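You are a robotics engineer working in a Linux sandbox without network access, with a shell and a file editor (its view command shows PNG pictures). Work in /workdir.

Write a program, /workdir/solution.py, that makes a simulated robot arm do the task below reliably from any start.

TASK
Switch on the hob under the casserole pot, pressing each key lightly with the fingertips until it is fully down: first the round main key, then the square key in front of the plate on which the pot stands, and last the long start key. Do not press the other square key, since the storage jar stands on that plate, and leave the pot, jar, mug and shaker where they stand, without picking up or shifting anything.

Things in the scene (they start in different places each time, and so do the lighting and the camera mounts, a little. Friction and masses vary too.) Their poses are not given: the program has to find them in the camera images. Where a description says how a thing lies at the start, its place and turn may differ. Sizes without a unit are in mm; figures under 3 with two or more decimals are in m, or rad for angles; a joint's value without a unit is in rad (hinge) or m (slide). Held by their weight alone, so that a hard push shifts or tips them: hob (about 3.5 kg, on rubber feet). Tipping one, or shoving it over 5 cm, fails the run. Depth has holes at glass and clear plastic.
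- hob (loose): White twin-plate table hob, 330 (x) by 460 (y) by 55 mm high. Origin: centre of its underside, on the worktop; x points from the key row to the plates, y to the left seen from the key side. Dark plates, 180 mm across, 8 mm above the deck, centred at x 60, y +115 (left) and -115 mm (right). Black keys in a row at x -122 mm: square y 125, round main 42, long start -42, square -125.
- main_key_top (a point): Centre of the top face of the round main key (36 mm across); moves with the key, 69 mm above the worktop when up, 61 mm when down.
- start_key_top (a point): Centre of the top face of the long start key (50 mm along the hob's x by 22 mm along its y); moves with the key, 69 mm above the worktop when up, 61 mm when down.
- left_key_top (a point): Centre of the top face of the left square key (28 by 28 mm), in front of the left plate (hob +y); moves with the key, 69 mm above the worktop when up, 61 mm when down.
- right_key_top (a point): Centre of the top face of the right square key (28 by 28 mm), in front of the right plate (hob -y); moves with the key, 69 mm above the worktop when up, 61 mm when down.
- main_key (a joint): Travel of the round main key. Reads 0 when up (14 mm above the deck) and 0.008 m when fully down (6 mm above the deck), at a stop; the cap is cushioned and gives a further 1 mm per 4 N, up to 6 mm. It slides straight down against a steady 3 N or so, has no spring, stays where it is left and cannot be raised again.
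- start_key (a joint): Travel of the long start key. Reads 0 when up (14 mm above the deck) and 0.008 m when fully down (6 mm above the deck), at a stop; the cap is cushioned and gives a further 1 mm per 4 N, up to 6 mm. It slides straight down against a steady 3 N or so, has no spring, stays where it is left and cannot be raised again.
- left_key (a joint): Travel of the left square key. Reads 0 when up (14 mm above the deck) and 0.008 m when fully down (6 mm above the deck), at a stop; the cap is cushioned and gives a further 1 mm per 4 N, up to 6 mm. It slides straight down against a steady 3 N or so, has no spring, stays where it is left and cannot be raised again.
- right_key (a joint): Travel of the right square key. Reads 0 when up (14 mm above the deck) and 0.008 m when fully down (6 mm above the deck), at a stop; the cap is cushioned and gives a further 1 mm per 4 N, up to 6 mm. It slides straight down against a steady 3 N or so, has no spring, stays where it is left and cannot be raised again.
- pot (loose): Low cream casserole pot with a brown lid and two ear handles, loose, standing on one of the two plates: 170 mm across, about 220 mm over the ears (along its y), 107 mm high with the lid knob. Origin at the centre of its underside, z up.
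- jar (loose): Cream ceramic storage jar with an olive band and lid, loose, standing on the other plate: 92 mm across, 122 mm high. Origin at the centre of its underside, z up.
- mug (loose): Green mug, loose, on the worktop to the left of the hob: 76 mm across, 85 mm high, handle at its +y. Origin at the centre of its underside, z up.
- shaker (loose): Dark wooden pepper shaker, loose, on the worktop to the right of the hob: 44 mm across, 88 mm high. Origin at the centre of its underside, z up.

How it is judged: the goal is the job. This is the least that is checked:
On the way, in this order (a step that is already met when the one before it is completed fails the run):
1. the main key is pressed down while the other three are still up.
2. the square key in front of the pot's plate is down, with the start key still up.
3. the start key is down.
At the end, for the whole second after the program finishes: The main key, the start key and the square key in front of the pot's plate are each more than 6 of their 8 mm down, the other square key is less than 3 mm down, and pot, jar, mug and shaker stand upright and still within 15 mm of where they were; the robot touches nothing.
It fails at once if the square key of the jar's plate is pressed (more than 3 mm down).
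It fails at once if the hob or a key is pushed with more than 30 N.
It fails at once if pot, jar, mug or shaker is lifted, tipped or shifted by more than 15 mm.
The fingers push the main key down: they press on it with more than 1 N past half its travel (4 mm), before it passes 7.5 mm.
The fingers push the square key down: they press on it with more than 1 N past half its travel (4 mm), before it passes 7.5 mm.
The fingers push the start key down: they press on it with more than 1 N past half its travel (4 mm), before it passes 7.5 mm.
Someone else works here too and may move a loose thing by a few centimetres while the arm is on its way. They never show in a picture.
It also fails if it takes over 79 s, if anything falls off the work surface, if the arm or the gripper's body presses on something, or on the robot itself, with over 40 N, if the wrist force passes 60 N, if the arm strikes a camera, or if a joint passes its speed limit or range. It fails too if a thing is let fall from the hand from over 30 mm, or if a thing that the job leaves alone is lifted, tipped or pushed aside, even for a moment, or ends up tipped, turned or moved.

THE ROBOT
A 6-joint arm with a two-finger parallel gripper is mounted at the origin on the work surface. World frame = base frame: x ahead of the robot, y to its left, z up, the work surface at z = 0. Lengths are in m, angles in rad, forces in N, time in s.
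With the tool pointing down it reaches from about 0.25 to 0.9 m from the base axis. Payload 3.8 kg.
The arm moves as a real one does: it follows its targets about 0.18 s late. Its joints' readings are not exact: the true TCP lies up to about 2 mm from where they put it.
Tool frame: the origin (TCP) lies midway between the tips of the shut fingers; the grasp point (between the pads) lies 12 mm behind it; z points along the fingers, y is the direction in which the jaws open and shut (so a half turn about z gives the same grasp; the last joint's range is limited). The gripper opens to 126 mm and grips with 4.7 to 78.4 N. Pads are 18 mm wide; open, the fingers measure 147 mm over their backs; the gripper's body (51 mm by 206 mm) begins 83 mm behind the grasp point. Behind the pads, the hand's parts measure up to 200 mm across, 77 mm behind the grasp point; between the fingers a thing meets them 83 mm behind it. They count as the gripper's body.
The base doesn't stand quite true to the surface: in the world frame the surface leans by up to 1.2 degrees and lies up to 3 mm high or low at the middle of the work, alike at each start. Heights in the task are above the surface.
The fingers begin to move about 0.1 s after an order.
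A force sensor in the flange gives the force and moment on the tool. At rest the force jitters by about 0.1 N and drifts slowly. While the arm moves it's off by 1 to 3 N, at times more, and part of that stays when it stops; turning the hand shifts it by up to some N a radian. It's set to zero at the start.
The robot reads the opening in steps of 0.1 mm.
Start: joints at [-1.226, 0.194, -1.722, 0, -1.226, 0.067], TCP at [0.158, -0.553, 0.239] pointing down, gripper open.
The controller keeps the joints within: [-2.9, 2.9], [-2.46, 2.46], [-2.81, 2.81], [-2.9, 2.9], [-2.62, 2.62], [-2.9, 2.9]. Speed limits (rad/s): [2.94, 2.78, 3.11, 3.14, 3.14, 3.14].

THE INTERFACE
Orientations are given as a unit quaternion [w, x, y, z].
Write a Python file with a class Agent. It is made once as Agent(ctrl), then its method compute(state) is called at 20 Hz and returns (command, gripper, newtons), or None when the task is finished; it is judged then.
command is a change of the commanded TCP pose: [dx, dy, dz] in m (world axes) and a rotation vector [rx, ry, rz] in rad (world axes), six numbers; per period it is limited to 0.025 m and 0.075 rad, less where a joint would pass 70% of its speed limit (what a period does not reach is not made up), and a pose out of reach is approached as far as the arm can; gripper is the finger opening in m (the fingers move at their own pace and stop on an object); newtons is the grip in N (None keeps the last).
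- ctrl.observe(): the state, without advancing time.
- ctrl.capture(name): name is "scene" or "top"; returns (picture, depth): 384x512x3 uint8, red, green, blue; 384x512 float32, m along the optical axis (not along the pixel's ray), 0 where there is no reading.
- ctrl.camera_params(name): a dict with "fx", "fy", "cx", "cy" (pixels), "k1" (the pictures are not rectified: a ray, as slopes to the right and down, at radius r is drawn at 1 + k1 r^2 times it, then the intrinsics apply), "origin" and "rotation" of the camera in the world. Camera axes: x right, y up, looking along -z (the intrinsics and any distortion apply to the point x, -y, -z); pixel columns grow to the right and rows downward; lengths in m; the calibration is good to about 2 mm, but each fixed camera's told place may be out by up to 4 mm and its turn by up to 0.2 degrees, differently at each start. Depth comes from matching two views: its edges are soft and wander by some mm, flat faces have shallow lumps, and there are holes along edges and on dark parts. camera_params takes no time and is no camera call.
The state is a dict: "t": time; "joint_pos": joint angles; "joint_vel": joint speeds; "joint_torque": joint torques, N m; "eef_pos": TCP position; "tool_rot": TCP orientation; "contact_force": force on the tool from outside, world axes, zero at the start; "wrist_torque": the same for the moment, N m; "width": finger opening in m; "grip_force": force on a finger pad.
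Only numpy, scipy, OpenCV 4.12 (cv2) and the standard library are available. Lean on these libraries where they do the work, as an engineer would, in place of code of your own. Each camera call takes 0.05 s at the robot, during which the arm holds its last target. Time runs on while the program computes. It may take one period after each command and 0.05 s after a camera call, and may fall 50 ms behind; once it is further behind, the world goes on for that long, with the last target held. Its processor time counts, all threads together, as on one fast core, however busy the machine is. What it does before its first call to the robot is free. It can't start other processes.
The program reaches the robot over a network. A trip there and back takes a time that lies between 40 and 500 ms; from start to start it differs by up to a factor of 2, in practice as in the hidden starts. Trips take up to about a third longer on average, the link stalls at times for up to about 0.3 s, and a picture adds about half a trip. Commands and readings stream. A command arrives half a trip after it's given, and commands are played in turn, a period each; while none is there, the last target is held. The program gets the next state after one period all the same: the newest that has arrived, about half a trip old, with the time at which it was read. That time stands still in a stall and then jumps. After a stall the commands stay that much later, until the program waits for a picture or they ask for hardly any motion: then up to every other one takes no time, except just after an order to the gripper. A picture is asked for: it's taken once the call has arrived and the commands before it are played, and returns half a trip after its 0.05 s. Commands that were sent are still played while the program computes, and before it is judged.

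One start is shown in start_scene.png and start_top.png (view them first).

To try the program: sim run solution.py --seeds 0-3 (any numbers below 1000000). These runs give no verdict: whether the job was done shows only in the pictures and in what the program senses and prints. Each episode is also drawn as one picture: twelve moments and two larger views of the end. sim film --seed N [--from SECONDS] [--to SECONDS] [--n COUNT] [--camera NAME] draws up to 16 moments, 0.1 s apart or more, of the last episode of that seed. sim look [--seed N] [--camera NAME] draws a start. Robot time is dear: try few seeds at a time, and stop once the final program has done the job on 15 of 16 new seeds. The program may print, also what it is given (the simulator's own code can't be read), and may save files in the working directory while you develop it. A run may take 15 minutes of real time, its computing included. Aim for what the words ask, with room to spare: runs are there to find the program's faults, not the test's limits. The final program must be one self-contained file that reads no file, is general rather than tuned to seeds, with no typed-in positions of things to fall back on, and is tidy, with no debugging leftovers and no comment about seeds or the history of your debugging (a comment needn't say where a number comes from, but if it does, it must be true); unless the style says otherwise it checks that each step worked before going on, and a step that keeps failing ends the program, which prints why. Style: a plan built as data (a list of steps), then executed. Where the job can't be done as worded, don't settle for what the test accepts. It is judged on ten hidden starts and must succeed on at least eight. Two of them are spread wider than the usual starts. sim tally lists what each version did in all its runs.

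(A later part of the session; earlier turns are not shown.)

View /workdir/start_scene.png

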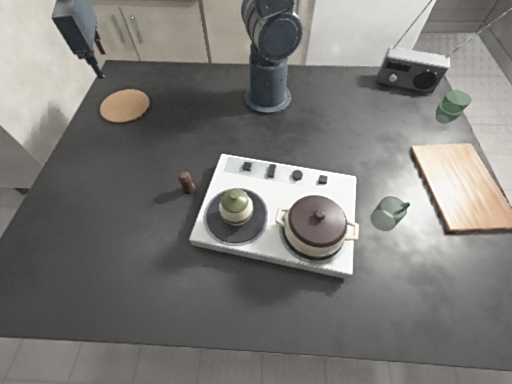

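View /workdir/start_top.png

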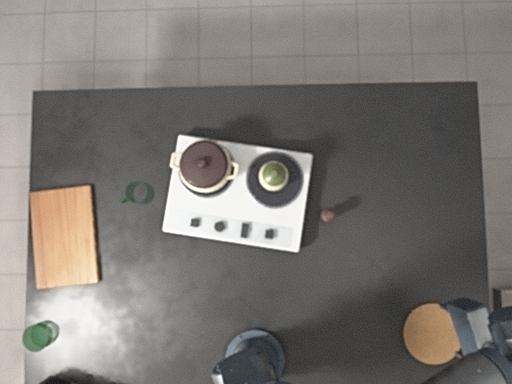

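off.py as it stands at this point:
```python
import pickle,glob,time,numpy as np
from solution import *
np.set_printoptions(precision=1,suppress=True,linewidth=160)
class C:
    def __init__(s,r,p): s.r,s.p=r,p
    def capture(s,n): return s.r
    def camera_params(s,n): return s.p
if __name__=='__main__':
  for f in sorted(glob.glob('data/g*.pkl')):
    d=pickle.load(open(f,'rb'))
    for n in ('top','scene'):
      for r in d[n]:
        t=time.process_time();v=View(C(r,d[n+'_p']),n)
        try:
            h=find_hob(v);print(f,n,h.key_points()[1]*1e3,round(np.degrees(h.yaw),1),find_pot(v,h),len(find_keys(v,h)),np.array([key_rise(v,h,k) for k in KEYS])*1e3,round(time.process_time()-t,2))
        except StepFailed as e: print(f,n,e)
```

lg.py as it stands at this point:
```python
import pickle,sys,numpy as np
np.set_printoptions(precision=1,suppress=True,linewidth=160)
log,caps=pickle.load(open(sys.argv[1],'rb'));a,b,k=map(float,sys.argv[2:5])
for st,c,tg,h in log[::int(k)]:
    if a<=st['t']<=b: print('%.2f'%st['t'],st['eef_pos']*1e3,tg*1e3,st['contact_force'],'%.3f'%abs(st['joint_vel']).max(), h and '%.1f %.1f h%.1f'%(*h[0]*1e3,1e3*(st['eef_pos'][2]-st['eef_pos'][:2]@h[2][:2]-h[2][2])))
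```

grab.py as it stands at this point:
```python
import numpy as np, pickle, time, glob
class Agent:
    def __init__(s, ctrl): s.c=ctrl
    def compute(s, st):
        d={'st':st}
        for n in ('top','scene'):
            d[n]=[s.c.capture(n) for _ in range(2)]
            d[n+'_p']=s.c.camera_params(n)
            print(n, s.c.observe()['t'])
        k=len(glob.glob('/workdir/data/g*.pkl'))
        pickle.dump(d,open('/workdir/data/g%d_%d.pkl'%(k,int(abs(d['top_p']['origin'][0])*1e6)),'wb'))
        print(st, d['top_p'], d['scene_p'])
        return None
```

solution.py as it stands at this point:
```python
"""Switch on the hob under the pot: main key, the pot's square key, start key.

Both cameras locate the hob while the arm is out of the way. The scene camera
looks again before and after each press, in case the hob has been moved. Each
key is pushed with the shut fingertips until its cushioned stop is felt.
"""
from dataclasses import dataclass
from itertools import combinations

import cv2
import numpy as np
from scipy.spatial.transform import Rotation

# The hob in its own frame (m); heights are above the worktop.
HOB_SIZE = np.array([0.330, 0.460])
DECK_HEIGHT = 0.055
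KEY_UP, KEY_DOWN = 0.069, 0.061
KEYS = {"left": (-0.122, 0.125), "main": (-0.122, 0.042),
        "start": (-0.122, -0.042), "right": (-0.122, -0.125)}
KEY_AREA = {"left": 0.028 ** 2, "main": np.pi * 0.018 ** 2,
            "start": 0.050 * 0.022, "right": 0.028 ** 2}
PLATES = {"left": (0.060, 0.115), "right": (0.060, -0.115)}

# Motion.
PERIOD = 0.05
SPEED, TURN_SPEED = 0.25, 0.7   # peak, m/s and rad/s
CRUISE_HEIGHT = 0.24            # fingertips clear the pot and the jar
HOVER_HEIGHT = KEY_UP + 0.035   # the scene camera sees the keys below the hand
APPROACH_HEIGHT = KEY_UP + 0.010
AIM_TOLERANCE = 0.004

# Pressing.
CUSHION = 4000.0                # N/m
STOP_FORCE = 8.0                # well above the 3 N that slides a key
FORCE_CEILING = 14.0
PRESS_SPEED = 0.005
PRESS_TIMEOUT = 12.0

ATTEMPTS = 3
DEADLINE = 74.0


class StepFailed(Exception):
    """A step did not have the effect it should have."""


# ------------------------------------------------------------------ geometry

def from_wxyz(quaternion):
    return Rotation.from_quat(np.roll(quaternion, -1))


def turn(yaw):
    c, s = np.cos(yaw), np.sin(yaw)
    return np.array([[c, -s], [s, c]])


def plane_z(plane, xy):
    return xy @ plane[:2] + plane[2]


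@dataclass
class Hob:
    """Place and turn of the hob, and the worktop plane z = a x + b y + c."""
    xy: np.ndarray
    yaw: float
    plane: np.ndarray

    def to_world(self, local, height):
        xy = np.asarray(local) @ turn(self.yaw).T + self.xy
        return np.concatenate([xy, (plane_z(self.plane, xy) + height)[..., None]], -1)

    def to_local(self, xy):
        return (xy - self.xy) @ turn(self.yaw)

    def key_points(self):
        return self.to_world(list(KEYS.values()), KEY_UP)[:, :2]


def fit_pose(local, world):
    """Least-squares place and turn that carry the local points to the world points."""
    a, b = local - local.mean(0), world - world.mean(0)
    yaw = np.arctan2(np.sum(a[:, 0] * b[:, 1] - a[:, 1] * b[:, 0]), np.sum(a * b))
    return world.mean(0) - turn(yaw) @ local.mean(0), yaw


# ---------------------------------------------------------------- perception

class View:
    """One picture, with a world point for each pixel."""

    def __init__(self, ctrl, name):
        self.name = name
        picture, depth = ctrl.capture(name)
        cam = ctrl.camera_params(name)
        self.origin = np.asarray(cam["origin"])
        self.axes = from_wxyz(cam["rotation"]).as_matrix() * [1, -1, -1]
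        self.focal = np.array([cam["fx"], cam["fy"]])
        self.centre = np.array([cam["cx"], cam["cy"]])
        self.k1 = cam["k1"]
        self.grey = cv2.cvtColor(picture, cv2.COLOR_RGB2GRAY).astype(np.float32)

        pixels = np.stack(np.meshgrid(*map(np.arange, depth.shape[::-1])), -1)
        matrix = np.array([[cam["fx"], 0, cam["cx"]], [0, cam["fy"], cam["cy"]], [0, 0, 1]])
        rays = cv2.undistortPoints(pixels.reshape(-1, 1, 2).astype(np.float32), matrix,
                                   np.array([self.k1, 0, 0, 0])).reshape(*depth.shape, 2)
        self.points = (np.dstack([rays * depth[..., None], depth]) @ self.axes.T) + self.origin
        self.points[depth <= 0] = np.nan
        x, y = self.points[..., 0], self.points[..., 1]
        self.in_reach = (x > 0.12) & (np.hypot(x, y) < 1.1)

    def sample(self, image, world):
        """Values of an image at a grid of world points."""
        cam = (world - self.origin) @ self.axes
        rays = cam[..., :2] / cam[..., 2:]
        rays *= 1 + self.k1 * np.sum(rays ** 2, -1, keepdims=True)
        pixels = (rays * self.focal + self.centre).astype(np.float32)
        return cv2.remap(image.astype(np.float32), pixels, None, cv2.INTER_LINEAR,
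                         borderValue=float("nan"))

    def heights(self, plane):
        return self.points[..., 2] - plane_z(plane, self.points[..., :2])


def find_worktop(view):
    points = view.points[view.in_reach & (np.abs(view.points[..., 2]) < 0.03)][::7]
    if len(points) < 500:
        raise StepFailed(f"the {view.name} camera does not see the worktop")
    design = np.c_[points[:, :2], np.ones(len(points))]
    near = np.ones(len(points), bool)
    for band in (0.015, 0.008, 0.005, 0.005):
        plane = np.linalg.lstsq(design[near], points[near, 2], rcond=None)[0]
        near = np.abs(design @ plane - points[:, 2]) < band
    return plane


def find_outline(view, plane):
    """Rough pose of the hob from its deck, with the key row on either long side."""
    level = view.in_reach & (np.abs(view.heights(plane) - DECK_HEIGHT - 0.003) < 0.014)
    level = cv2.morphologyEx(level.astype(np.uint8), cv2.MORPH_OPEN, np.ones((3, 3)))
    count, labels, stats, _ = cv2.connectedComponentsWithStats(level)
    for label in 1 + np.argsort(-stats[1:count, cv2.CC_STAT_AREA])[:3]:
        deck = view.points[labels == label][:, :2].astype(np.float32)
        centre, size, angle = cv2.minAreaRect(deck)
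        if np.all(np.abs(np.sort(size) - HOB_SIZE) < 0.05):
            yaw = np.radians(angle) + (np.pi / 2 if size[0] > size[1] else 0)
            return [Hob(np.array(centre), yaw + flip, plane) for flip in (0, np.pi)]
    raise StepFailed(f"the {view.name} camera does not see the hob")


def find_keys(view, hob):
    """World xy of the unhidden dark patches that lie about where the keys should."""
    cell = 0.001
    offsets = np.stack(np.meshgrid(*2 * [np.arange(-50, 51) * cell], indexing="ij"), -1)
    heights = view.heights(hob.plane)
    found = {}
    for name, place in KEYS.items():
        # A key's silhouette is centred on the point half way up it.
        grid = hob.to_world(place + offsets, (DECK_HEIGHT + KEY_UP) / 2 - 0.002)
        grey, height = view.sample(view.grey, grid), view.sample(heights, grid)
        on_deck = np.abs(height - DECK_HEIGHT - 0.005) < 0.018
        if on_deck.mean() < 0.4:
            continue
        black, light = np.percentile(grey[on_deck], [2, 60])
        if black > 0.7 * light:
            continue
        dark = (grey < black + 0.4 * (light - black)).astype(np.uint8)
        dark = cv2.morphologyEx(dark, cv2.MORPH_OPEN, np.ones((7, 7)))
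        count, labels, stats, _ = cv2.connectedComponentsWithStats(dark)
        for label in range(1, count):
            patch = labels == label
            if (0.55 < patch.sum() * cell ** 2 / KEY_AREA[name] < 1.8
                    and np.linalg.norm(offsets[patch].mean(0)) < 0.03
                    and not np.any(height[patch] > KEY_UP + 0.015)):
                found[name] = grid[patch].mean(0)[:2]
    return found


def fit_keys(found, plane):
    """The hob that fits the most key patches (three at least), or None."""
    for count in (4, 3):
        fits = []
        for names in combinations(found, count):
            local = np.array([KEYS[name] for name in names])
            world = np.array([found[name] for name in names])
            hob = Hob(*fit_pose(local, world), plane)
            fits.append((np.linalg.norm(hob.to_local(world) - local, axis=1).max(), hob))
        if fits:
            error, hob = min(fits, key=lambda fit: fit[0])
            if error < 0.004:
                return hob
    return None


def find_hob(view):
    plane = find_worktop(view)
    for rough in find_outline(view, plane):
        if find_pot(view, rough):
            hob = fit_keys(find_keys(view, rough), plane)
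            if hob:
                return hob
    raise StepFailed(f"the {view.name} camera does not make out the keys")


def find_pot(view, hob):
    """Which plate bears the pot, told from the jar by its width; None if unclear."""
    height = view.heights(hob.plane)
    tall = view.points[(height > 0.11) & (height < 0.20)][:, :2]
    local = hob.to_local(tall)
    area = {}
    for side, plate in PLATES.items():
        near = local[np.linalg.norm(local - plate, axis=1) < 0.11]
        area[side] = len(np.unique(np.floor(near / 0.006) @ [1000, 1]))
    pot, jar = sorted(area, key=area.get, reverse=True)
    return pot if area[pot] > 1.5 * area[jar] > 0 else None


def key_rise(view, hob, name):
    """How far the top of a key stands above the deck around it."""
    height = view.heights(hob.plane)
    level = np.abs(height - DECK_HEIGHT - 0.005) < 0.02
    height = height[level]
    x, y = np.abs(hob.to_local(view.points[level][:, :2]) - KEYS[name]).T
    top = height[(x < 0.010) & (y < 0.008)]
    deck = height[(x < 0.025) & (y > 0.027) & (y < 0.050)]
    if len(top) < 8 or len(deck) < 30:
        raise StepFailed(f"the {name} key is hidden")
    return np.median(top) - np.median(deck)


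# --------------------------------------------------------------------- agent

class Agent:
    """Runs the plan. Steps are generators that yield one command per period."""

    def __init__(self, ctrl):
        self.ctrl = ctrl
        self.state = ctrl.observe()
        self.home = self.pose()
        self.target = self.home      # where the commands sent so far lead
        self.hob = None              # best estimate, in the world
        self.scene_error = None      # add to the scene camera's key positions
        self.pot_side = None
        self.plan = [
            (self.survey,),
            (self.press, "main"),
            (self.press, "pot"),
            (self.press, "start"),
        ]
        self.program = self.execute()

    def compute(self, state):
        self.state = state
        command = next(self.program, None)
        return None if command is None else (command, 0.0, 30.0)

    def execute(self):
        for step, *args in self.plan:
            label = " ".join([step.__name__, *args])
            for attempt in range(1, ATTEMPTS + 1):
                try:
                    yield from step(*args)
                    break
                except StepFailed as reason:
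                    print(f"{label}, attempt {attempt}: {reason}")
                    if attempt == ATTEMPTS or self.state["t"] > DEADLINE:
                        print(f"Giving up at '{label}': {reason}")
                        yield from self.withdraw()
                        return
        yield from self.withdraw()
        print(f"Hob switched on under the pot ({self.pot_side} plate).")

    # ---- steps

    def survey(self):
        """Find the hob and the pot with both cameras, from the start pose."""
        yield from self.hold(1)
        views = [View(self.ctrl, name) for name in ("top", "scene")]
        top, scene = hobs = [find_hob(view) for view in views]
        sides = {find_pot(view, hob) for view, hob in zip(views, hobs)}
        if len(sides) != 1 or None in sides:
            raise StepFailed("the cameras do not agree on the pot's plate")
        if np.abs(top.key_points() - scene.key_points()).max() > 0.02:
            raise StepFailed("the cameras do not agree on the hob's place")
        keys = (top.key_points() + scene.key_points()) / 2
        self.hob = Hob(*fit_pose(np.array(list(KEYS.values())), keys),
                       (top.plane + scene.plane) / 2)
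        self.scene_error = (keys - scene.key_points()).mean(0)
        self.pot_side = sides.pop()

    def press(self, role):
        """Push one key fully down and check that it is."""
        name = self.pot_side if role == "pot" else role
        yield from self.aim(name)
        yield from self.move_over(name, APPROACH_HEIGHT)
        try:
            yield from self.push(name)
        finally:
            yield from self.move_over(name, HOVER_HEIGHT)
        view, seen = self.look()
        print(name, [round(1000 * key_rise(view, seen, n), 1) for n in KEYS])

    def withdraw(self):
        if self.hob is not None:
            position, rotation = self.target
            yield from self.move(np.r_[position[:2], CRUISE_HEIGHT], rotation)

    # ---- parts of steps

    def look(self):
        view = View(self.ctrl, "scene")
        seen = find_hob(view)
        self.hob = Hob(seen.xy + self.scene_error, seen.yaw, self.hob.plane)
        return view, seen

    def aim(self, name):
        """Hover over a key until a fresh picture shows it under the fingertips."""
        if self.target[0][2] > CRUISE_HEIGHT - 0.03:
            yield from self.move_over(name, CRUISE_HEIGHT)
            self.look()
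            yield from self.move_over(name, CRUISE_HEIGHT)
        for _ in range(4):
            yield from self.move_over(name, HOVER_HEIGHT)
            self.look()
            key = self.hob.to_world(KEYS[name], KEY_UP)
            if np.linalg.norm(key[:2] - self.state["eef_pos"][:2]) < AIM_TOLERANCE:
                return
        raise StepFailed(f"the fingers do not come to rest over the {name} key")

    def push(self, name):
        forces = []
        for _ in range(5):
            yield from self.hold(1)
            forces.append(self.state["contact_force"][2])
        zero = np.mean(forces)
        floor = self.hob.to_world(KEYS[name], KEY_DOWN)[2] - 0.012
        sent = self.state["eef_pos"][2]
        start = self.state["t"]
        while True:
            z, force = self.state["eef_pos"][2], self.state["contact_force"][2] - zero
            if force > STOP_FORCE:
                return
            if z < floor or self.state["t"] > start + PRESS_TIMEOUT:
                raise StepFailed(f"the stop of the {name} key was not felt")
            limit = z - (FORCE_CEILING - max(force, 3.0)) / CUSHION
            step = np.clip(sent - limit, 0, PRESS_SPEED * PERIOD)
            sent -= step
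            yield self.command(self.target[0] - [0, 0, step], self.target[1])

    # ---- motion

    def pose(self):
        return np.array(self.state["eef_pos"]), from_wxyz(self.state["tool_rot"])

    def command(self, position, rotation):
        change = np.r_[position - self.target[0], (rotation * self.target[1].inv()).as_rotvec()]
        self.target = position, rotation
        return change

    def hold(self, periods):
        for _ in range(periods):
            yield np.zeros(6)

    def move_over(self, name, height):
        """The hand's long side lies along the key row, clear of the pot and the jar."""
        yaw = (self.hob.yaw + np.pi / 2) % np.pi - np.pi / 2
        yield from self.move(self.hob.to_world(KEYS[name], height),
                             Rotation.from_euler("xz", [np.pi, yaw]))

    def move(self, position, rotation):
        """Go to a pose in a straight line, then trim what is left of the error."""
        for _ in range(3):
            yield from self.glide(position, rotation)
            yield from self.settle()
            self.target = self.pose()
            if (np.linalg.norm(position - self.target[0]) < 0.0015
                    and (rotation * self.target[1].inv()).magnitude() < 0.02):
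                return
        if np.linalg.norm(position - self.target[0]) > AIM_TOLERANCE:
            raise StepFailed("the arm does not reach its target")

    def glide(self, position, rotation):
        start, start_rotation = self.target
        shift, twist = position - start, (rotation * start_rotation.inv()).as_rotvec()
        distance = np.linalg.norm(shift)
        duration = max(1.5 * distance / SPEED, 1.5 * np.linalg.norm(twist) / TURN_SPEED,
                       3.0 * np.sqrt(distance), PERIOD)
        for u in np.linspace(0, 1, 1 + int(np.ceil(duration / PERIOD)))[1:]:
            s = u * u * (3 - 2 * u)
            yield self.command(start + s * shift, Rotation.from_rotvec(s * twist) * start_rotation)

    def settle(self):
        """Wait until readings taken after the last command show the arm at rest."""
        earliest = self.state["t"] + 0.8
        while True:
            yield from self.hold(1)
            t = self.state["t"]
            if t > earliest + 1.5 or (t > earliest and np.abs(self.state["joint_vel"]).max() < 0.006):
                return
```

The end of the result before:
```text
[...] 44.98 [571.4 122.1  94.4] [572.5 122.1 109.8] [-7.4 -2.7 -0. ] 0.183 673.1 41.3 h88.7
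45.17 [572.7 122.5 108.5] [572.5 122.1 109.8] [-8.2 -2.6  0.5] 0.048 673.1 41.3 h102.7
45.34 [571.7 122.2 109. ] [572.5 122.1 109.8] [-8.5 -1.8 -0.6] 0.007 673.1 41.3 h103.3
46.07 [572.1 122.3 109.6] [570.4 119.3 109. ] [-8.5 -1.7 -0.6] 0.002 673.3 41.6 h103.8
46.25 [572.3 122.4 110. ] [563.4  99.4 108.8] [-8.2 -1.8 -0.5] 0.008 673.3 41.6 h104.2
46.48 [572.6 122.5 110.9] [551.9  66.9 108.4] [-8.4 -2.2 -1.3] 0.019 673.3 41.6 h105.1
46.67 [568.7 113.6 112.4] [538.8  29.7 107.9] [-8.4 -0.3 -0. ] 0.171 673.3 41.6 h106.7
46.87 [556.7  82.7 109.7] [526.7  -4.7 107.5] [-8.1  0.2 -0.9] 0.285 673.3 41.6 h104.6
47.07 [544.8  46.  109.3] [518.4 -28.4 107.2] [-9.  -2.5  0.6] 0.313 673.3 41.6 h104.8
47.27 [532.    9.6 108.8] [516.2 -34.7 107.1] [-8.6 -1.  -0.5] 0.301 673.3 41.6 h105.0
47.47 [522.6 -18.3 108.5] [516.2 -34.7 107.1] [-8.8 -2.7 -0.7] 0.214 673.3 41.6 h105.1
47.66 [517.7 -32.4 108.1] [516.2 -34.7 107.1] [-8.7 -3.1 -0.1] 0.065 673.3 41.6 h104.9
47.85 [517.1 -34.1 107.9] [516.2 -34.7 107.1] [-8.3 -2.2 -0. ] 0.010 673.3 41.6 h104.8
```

```bash
cd /workdir; cat > fv.py <<'E'
from off import *
import sys
rows=[]
for f in sys.argv[1:]:
  log,caps=pickle.load(open(f,'rb'));o=[]
  for n,r,p,st in caps[2:]:
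    v=View(C(r,p),n);c=(st['eef_pos']-v.origin)@v.axes;q=c[:2]/c[2];q=q*(1+v.k1*q@q)*v.focal+v.centre
    u,w=np.round(q).astype(int);im=cv2.resize(r[0][w-30:w+30,u-25:u+25,::-1],None,fx=6,fy=6,interpolation=cv2.INTER_CUBIC)
    cv2.circle(im,tuple(np.round((q-[u-25,w-30]+.5)*6).astype(int).tolist()),3,(0,0,255),-1);o.append(im)
  rows.append(np.hstack(o[:6]))
cv2.imwrite('z.png',np.vstack(rows))
E
python3 fv.py data/r464093.pkl data/r465813.pkl; python3 lg.py data/r465813.pkl 12 24 4
```

View /workdir/z.png

```text
12.03 [478.   10.7  73.3] [478.5  12.1  73.9] [ 1.5  8.5 -0.1] 0.002 607.5 9.6 h78.4
12.22 [478.   10.7  73.3] [478.5  12.1  73.9] [ 1.3  8.4 -0. ] 0.002 607.5 9.6 h78.4
12.45 [478.   10.7  73.3] [478.5  12.1  73.9] [ 1.3  8.5 -0. ] 0.002 607.5 9.6 h78.4
12.63 [478.   10.7  73.3] [478.5  12.1  73.9] [1.1 8.7 0.2] 0.001 607.5 9.6 h78.4
12.85 [478.   10.7  73.3] [478.5  12.1  73.9] [1.4 9.  0.1] 0.002 607.5 9.6 h78.4
13.05 [478.   10.7  73.3] [478.5  12.1  73.9] [0.9 8.6 0. ] 0.002 607.5 9.6 h78.4
13.24 [477.9  11.1  73.2] [478.5  12.1  73.9] [ 1.6  9.  -0. ] 0.023 607.5 9.6 h78.3
13.44 [477.7  12.1  73.1] [478.5  12.1  73.9] [1.2 8.8 0. ] 0.015 607.5 9.6 h78.2
13.64 [477.6  13.4  73. ] [478.5  12.1  73.9] [ 1.5  8.9 -0.3] 0.006 607.5 9.6 h78.1
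13.84 [477.9  13.6  73.8] [478.5  12.1  73.9] [ 1.5  9.1 -0.9] 0.008 607.5 9.6 h78.8
14.04 [478.1  13.7  74.1] [478.   13.7  74. ] [ 1.4  9.2 -0.3] 0.002 607.5 9.6 h79.2
14.22 [478.1  13.7  74.1] [478.   13.7  73.5] [ 1.3  9.3 -0.6] 0.002 607.5 9.6 h79.1
14.44 [479.1  13.8  74.7] [478.   13.7  72.5] [ 0.5  9.1 -0.9] 0.002 607.5 9.6 h79.7
14.63 [479.1  13.8  74.7] [478.   13.7  71.9] [ 1.   8.5 -0.7] 0.002 607.5 9.6 h79.8
14.85 [479.1  13.8  74.7] [478.   13.7  71.9] [ 0.5  9.1 -0.3] 0.001 607.5 9.6 h79.8
15.03 [480.1  13.9  74.7] [478.   13.7  71.9] [ 1.2  8.  -0.1] 0.012 607.5 9.6 h79.8
15.24 [480.5  13.9  74.7] [478.   13.7  71.9] [ 1.2  8.6 -0.1] 0.003 607.5 9.6 h79.8
15.45 [480.4  13.9  74.2] [478.   13.7  71.5] [1.2 8.2 0.1] 0.014 607.5 9.6 h79.3
15.65 [479.9  13.9  73.2] [478.   13.7  70.6] [ 0.9  8.6 -0.6] 0.004 607.5 9.6 h78.2
15.82 [479.8  13.9  73. ] [478.   13.7  70.2] [ 0.8  9.1 -0.5] 0.002 607.5 9.6 h78.1
16.03 [480.2  13.9  72.5] [478.   13.7  69.7] [-0.2  8.5  0.1] 0.008 607.5 9.6 h77.6
16.23 [479.8  13.9  71.4] [478.   13.7  68.7] [0.8 9.  0.4] 0.014 607.5 9.6 h76.5
16.44 [479.   13.8  70.7] [478.   13.7  67.8] [1.1 8.9 0.2] 0.007 607.5 9.6 h75.7
16.63 [479.1  13.8  70. ] [478.   13.7  67.2] [1.2 9.2 0.1] 0.009 607.5 9.6 h75.1
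16.84 [478.9  13.8  68.9] [478.   13.7  66.2] [1.  8.9 0.1] 0.010 607.5 9.6 h74.0
17.03 [478.9  13.8  68.3] [478.   13.7  65.5] [1.3 8.6 0.5] 0.009 607.5 9.6 h73.4
17.23 [479.   13.8  67.5] [478.   13.7  64.7] [1.1 9.2 0.6] 0.010 607.5 9.6 h72.6
17.44 [478.9  13.8  66.5] [478.   13.7  63.7] [1.3 9.1 0.8] 0.010 607.5 9.6 h71.6
17.63 [478.9  13.8  66. ] [478.   13.7  63.1] [0.5 9.7 2.7] 0.008 607.5 9.6 h71.0
17.83 [478.9  13.8  65.1] [478.   13.7  62.4] [ 0.2 10.7  3.1] 0.013 607.5 9.6 h70.1
18.04 [478.9  13.8  64.1] [478.   13.7  61.4] [ 0.  10.6  2.7] 0.004 607.5 9.6 h69.2
18.24 [478.9  13.8  63.5] [478.   13.7  60.9] [ 0.4 10.3  3.3] 0.007 607.5 9.6 h68.6
18.42 [478.9  13.8  62.8] [478.   13.7  60.1] [-0.3 10.5  3.1] 0.011 607.5 9.6 h67.9
18.63 [478.9  13.8  61.8] [478.   13.7  59.1] [ 0.4 11.3  2.7] 0.007 607.5 9.6 h66.9
18.83 [478.9  13.8  61.2] [478.   13.7  58.4] [-0.3 11.4  2.9] 0.008 607.5 9.6 h66.2
19.02 [478.9  13.8  60.4] [478.   13.7  57.6] [ 0.2 11.   2.7] 0.008 607.5 9.6 h65.4
19.25 [478.9  13.8  59.4] [478.   13.7  56.8] [ 0.4 10.6  3.5] 0.008 607.5 9.6 h64.5
19.41 [478.9  13.8  58.9] [478.   13.7  56.1] [ 0.5 11.2  2.6] 0.008 607.5 9.6 h64.0
19.63 [478.9  13.9  57.9] [478.   13.7  55.1] [0.1 8.8 2.8] 0.014 607.5 9.6 h62.9
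19.85 [478.9  13.9  57.1] [478.   13.7  55. ] [-0.9  8.7  5.6] 0.008 607.5 9.6 h62.2
20.05 [478.9  13.9  56.5] [478.1  13.6  55.7] [-1.9  9.4  8. ] 0.007 607.5 9.6 h61.6
20.24 [478.9  13.9  56. ] [478.2  13.2  69.4] [-2.2  9.6  9.4] 0.002 607.5 9.6 h61.1
20.42 [478.9  13.9  55.9] [478.4  12.5  89. ] [-1.9 10.1  9.7] 0.002 607.5 9.6 h61.0
20.64 [478.7  13.9  56.6] [478.5  12.1  98.9] [ 3.4 10.   7.3] 0.057 607.5 9.6 h61.6
20.80 [473.4  13.3  65.8] [478.5  12.1  98.9] [ 1.  8. -1.] 0.229 607.5 9.6 h70.9
21.04 [479.6  14.   93.3] [478.5  12.1  98.9] [0.8 8.5 0.9] 0.130 607.5 9.6 h98.4
21.24 [479.2  14.   98.7] [478.5  12.1  98.9] [ 1.8  8.8 -0.2] 0.024 607.5 9.6 h103.8
21.44 [478.5  13.7  98.7] [478.5  12.1  98.9] [ 1.   8.7 -0.2] 0.039 607.5 9.6 h103.8
21.61 [479.   13.3  99.1] [478.5  12.1  98.9] [0.9 8.8 0.5] 0.009 607.5 9.6 h104.2
21.82 [479.5  13.2  99.4] [478.5  12.1  98.9] [1.4 9.2 0.4] 0.002 607.5 9.6 h104.5
22.03 [479.5  12.7  99.4] [478.5  12.1  98.9] [ 1.1  9.3 -0.6] 0.008 607.5 9.6 h104.5
22.23 [479.7  11.9  99.8] [478.5  12.1  98.9] [1.7 8.7 0.1] 0.012 607.5 9.6 h104.9
22.44 [479.9  11.1 100.2] [478.5  12.1  98.9] [1.4 9.  0.2] 0.002 607.5 9.6 h105.3
22.64 [480.   11.1 100.2] [479.6  11.3  99.9] [0.9 9.1 0.2] 0.001 607.5 9.6 h105.3
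22.84 [479.9  11.1 100.2] [478.5  12.1  98.9] [1.1 9.3 0.3] 0.002 607.5 9.6 h105.3
23.04 [479.9  11.1 100.2] [478.5  12.1  98.9] [ 1.1  9.2 -0. ] 0.002 607.5 9.6 h105.3
23.24 [477.8  10.8  98.9] [478.5  12.1  98.9] [ 1.7  8.8 -0. ] 0.011 607.5 9.6 h104.0
23.43 [477.4  10.8  98.6] [478.5  12.1  98.9] [1.3 9.1 0.4] 0.002 607.5 9.6 h103.8
23.64 [477.4  10.8  98.6] [477.6  10.1  98.6] [1.5 8.9 0.3] 0.002 608.4 9.4 h103.8
```

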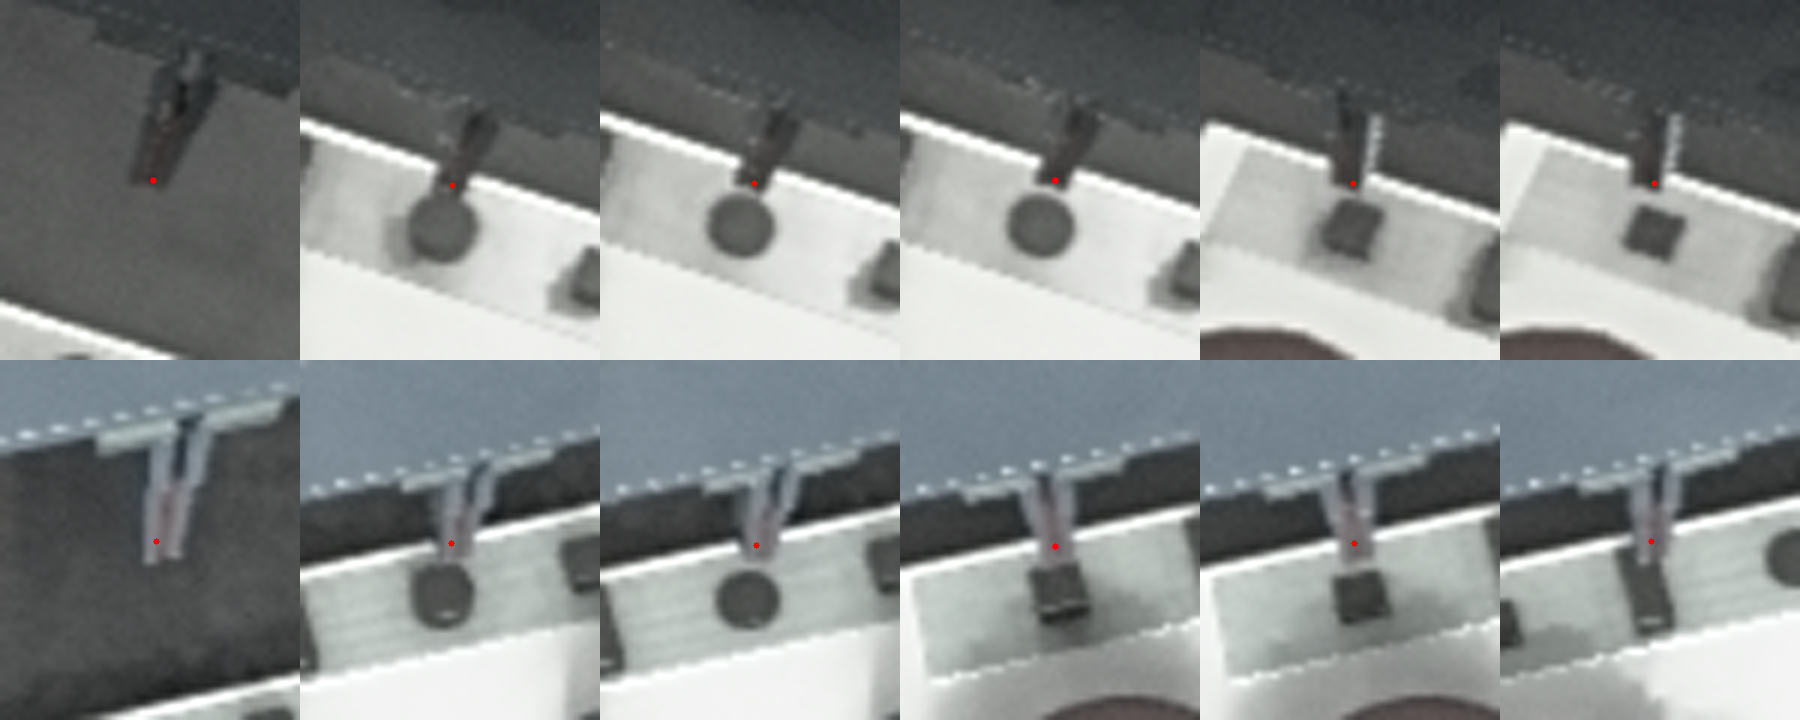

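```bash
cd /workdir; cat > ed.py <<'E'
s=open('solution.py').read()
a=s.index('# Motion.');b=s.index('class StepFailed')
s=s[:a]+'''# Motion.
PERIOD = 0.05
SPEED, TURN_SPEED = 0.30, 0.7   # peak, m/s and rad/s
CRUISE_HEIGHT = 0.24            # the fingertips clear the pot and the jar
HOVER_HEIGHT = KEY_UP + 0.050   # the scene camera sees the keys below the fingers
TOLERANCE = 0.004

# Pressing.
GRIP = 30.0
TOUCH_FORCE, STOP_FORCE = 2.0, 6.5    # either side of the 3 N that slides a key
PUSH_SPEED, CREEP_SPEED = 0.006, 0.0025
MAX_LEAD = 0.005                # of the command over the newest reading
SEEN_DOUBT, FELT_DOUBT = 0.012, 0.004  # in the keys' height, by sight and by touch
PUSH_TIMEOUT = 14.0

ATTEMPTS = 3
LAST_RETRY = 62.0               # s; a later one would not finish in time


'''+s[b:]
a=s.index('class Agent')
s=s[:a]+'''class Agent:
    """Runs the plan. Steps are generators that yield one command per period."""

    def __init__(self, ctrl):
        self.ctrl = ctrl
        self.state = ctrl.observe()
        self.target = self.pose()    # where the commands sent so far lead
        self.hob = None              # best estimate, in the world
        self.scene_error = None      # to add to places seen by the scene camera
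        self.height_doubt = SEEN_DOUBT
        self.pot_side = None
        self.pushed = set()          # keys that may be down already
        self.program = self.execute(PLAN)

    def compute(self, state):
        self.state = state
        command = next(self.program, None)
        return None if command is None else (command, 0.0, GRIP)

    def execute(self, plan):
        for action, *args in plan:
            label = " ".join([action, *args])
            for attempt in range(1, ATTEMPTS + 1):
                try:
                    yield from getattr(self, action)(*args)
                    break
                except StepFailed as reason:
                    print(f"'{label}' failed (attempt {attempt}): {reason}")
                yield from self.rise()
                if attempt == ATTEMPTS or self.state["t"] > LAST_RETRY:
                    print(f"Giving up at '{label}'.")
                    return
        print(f"The hob is on under the pot ({self.pot_side} plate).")

    # ---- steps of the plan

    def survey(self):
        """Find the hob and the pot with both cameras, the arm being out of the way."""
        yield from self.hold(1)
        views = [View(self.ctrl, name) for name in ("top", "scene")]
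        top, scene = hobs = [find_hob(view) for view in views]
        sides = {find_pot(view, hob) for view, hob in zip(views, hobs)}
        if len(sides) != 1 or None in sides:
            raise StepFailed("the cameras do not agree on the pot's plate")
        if np.abs(top.key_points() - scene.key_points()).max() > 0.02:
            raise StepFailed("the cameras do not agree on the hob's place")
        keys = (top.key_points() + scene.key_points()) / 2
        self.hob = Hob(*fit_pose(np.array(list(KEYS.values())), keys),
                       (top.plane + scene.plane) / 2)
        self.scene_error = (keys - scene.key_points()).mean(0)
        self.pot_side = sides.pop()

    def press(self, role):
        """Push one key to its stop, let go, and see that it is down."""
        name = self.pot_side if role == "pot" else role
        yield from self.aim(name)
        yield from self.move_over(name, KEY_UP + self.height_doubt)
        stop_z = yield from self.push(name)
        yield from self.move_over(name, HOVER_HEIGHT)
        self.check_down(name)
        # Touch gives the height of the keys better than the cameras do.
        self.hob.plane[2] += stop_z - self.hob.to_world(KEYS[name], KEY_DOWN)[2]
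        self.height_doubt = FELT_DOUBT

    def withdraw(self):
        yield from self.rise()
        if self.state["eef_pos"][2] < CRUISE_HEIGHT - 0.02:
            raise StepFailed("the hand has not risen clear of the hob")

    # ---- parts of a press

    def look(self):
        """Bring the hob's place up to date from the scene camera."""
        view = View(self.ctrl, "scene")
        seen = find_hob(view)
        self.hob = Hob(seen.xy + self.scene_error, seen.yaw, self.hob.plane)
        return view, seen

    def aim(self, name):
        """Hover over a key until a fresh picture shows that it is still there."""
        if self.target[0][2] > CRUISE_HEIGHT - 0.03:
            yield from self.move_over(name, CRUISE_HEIGHT)
            self.look()
        for _ in range(3):
            yield from self.move_over(name, HOVER_HEIGHT)
            before = self.hob.to_world(KEYS[name], KEY_UP)
            self.look()
            if np.linalg.norm(self.hob.to_world(KEYS[name], KEY_UP) - before) < TOLERANCE:
                return
        raise StepFailed(f"the {name} key keeps moving")

    def push(self, name):
        """Go down until the key's stop is felt; return the height of the stop.

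        Readings come late, so the last of the way is crept, and the command
        never runs far ahead of them.
        """
        forces = []
        for _ in range(6):
            yield from self.hold(1)
            forces.append(self.state["contact_force"][2])
        zero = np.mean(forces)
        stop_z = self.hob.to_world(KEYS[name], KEY_DOWN)[2]
        floor = stop_z - self.height_doubt - 0.002
        touched = False
        again = name in self.pushed
        self.pushed.add(name)
        sent_z = self.state["eef_pos"][2]
        timeout = self.state["t"] + PUSH_TIMEOUT
        while True:
            z = self.state["eef_pos"][2]
            forces.append(self.state["contact_force"][2])
            force = forces[-1] - zero
            if force > STOP_FORCE:
                return z + force / CUSHION
            if not touched and np.mean(forces[-3:]) - zero > TOUCH_FORCE:
                touched = True
                stop_z = z if again else z - (KEY_UP - KEY_DOWN)
                floor = z - (KEY_UP - KEY_DOWN) - 0.006
            if z < floor or self.state["t"] > timeout:
                raise StepFailed(f"the stop of the {name} key was not felt")
            creep_z = stop_z + (self.height_doubt if again else 0.002)
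            speed = PUSH_SPEED if sent_z > creep_z else CREEP_SPEED
            step = np.clip(sent_z - (z - MAX_LEAD), 0, speed * PERIOD)
            sent_z -= step
            yield self.command(self.target[0] - [0, 0, step], self.target[1])

    def check_down(self, name):
        """Depth is noisy, so a doubtful picture is averaged with further ones."""
        rises = []
        for _ in range(3):
            rises.append(key_rise(*self.look(), name))
            if DECK_HEIGHT + np.mean(rises) < KEY_DOWN + 0.0035:
                print(f"The {name} key is down: {1000 * np.mean(rises):.1f} mm above the deck.")
                return
        raise StepFailed(f"the {name} key still stands {1000 * np.mean(rises):.0f} mm high")

    # ---- motion

    def pose(self):
        return np.array(self.state["eef_pos"]), from_wxyz(self.state["tool_rot"])

    def command(self, position, rotation):
        change = np.r_[position - self.target[0], (rotation * self.target[1].inv()).as_rotvec()]
        self.target = position, rotation
        return change

    def hold(self, periods):
        for _ in range(periods):
            yield np.zeros(6)

    def rise(self):
        position, rotation = self.target
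        yield from self.glide(np.r_[position[:2], CRUISE_HEIGHT], rotation)
        yield from self.settle()

    def move_over(self, name, height):
        """The hand's long side lies along the key row, clear of the pot and the jar."""
        position = self.hob.to_world(KEYS[name], height)
        yaw = (self.hob.yaw + np.pi / 2) % np.pi - np.pi / 2
        rotation = Rotation.from_euler("xz", [np.pi, yaw])
        for _ in range(2):
            yield from self.glide(position, rotation)
            if (yield from self.settle()):
                return
            self.target = self.pose()
        raise StepFailed(f"the arm does not get over the {name} key")

    def glide(self, position, rotation):
        """Send a straight move with a smooth start and end."""
        start, start_rotation = self.target
        shift, twist = position - start, (rotation * start_rotation.inv()).as_rotvec()
        distance = np.linalg.norm(shift)
        duration = max(1.5 * distance / SPEED, 1.5 * np.linalg.norm(twist) / TURN_SPEED,
                       4.0 * np.sqrt(distance), PERIOD)
        for u in np.linspace(0, 1, 1 + int(np.ceil(duration / PERIOD)))[1:]:
            s = u * u * (3 - 2 * u)
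            yield self.command(start + s * shift, Rotation.from_rotvec(s * twist) * start_rotation)

    def settle(self):
        """Wait for the arm to rest at its target; return whether it does."""
        for _ in range(int(2.0 / PERIOD)):
            yield from self.hold(1)
            position, rotation = self.pose()
            if (np.linalg.norm(position - self.target[0]) < TOLERANCE
                    and (rotation * self.target[1].inv()).magnitude() < 0.03
                    and np.abs(self.state["joint_vel"]).max() < 0.02):
                return True
        return False
'''
s=s.replace('''# The hob in its own frame''','''PLAN = [
    ("survey",),
    ("press", "main"),
    ("press", "pot"),       # the square key in front of the pot's plate
    ("press", "start"),
    ("withdraw",),
]

# The hob in its own frame''')
s=s.replace('''KEYS = {"left"''','''CUSHION = 4000.0                # N/m, of a key's cap
KEYS = {"left"''')
open('solution.py','w').write(s)
E
python3 ed.py; cat solution.py wrap.txt > dev.py; sed -i 's/range(2)/range(1)/; /print/d' grab.py; sim run grab.py --seeds 10-29 | tail -1
cat > off2.py <<'E'
from off import *
for f in sorted(glob.glob('data/g*.pkl')):
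    d=pickle.load(open(f,'rb'));o=[f];K=[]
    for n in ('top','scene'):
        v=View(C(d[n][0],d[n+'_p']),n)
        try:
            h=find_hob(v);ro=min(find_outline(v,h.plane),key=lambda r:abs(r.key_points()-h.key_points()).max());K.append(h.key_points().mean(0))
            fk=find_keys(v,ro)
            o+=[n,find_pot(v,h),len(fk),'res %.1f'%(1e3*max(np.linalg.norm(h.to_local(fk[k])-KEYS[k]) for k in fk)),'out %.1f'%(1e3*abs(ro.key_points()-h.key_points()).max()),'z %.1f'%(1e3*plane_z(h.plane,np.array([.5,0])))]
        except StepFailed as e: o+=[e]
    print(*o,K[0]*1e3,(K[0]-K[-1])*1e3,round(np.degrees(h.yaw)))
E
python3 off2.py
```

```text
20 run
data/g0_491729.pkl top right 4 res 0.2 out 4.5 z -4.3 scene right 4 res 0.4 out 3.5 z -2.1 [ 465.9 -163.3] [-1.3 -2.5] 3
data/g10_454876.pkl top right 4 res 0.6 out 4.7 z -2.5 scene right 4 res 0.8 out 0.4 z -6.5 [455.4 -36.8] [-2.2 -9.3] -6
data/g11_494342.pkl top left 4 res 0.8 out 3.2 z -4.3 scene left 4 res 0.9 out 1.5 z 1.8 [494.7  18.6] [-1.  0.] 14
data/g12_493538.pkl top left 4 res 0.6 out 2.3 z 3.7 scene left 4 res 0.6 out 0.9 z -3.8 [503.1 139.3] [-0.3 -3. ] -18
data/g13_470379.pkl top left 4 res 0.5 out 1.9 z -2.6 scene left 4 res 0.8 out 3.3 z -0.7 [497.3 -91.5] [-7.1  1. ] -5
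data/g14_464147.pkl top left 4 res 0.5 out 5.0 z 0.5 scene left 4 res 1.2 out 4.1 z -1.8 [467.7  83.1] [-0.1 -4.1] 1
data/g15_485029.pkl top left 4 res 0.7 out 2.4 z -3.6 scene left 4 res 0.4 out 2.0 z 0.7 [551.1  27.9] [7.7 0. ] -18
data/g16_495219.pkl top left 4 res 1.5 out 3.0 z -0.8 scene left 4 res 1.1 out 1.5 z 1.9 [505.7 166.3] [-6.1 -1.6] -17
data/g17_491369.pkl top left 4 res 1.4 out 3.0 z -7.0 scene left 4 res 1.3 out 2.2 z -2.9 [519.4  50.6] [6.6 3.4] -16
data/g18_461241.pkl top left 4 res 0.6 out 4.1 z 1.0 scene left 4 res 1.3 out 2.2 z -4.8 [529.8  -5.1] [ 2.9 -2.6] 6
data/g19_460036.pkl top right 4 res 0.7 out 4.4 z -2.8 scene right 4 res 0.8 out 0.6 z -7.6 [444.3 -87. ] [-1.1  2.7] 0
data/g1_464093.pkl top right 4 res 0.6 out 7.4 z 1.0 scene right 4 res 0.9 out 4.2 z 6.8 [555.8  84.1] [-3.7  1.6] -20
data/g20_461211.pkl top right 4 res 1.0 out 1.4 z -10.4 scene right 4 res 0.6 out 1.4 z -3.2 [501.4 -61.3] [-2.   2.3] -5
data/g21_471492.pkl top right 4 res 0.6 out 4.2 z 3.8 scene right 4 res 0.5 out 2.7 z -3.1 [502.3  84.3] [ 1.3 -5.8] -16
data/g22_489669.pkl top left 4 res 0.4 out 2.8 z 0.3 scene left 4 res 0.8 out 2.7 z -7.9 [470.4 -44.2] [-2.4 -0. ] 9
data/g23_461729.pkl top right 4 res 1.0 out 8.5 z -5.8 scene right 4 res 1.1 out 1.8 z -5.4 [545.  -65.2] [ 1.5 -6.3] -7
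data/g24_456060.pkl top right 4 res 0.9 out 4.7 z -2.1 scene right 4 res 0.9 out 3.6 z -1.7 [478.9 170.6] [-0.1 -3.7] -19
data/g25_487434.pkl top right 4 res 0.9 out 4.4 z -6.7 scene right 4 res 1.4 out 3.9 z 2.6 [558.5 130.3] [-5.1  2. ] -10
data/g2_465813.pkl top right 4 res 1.7 out 3.3 z -2.0 scene right 4 res 1.8 out 1.0 z -8.9 [489.7 -26.3] [-1.6  3.5] 18
data/g3_461870.pkl top right 4 res 0.8 out 5.3 z -1.1 scene right 4 res 2.0 out 2.5 z -1.4 [476.4  91.8] [ 5.1 -1.9] -16
data/g4_468870.pkl top left 4 res 1.2 out 4.1 z -5.6 scene left 4 res 0.9 out 1.3 z -2.1 [553.    5.7] [0.2 2.2] -9
data/g5_481011.pkl top right 4 res 0.9 out 3.2 z -6.2 scene right 4 res 1.3 out 2.8 z 1.9 [583.7  33. ] [-2.9  0.8] -17
data/g6_489071.pkl top right 4 res 1.1 out 2.4 z 1.1 scene right 4 res 0.6 out 2.3 z -0.7 [512.4 103.5] [5.5 3.2] -10
data/g7_479454.pkl top left 4 res 0.7 out 5.1 z -3.7 scene left 4 res 1.8 out 1.8 z -0.0 [467.8  54.4] [-2.9 -0.1] -19
data/g8_474339.pkl top right 4 res 0.8 out 2.0 z -0.8 scene right 4 res 0.3 out 1.4 z -3.7 [442.5  30.4] [0. 5.] -13
data/g9_461110.pkl top right 4 res 0.7 out 2.8 z 4.9 scene right 4 res 0.2 out 1.2 z -1.9 [501.5 -89.7] [-2.6 -0.5] -14
```

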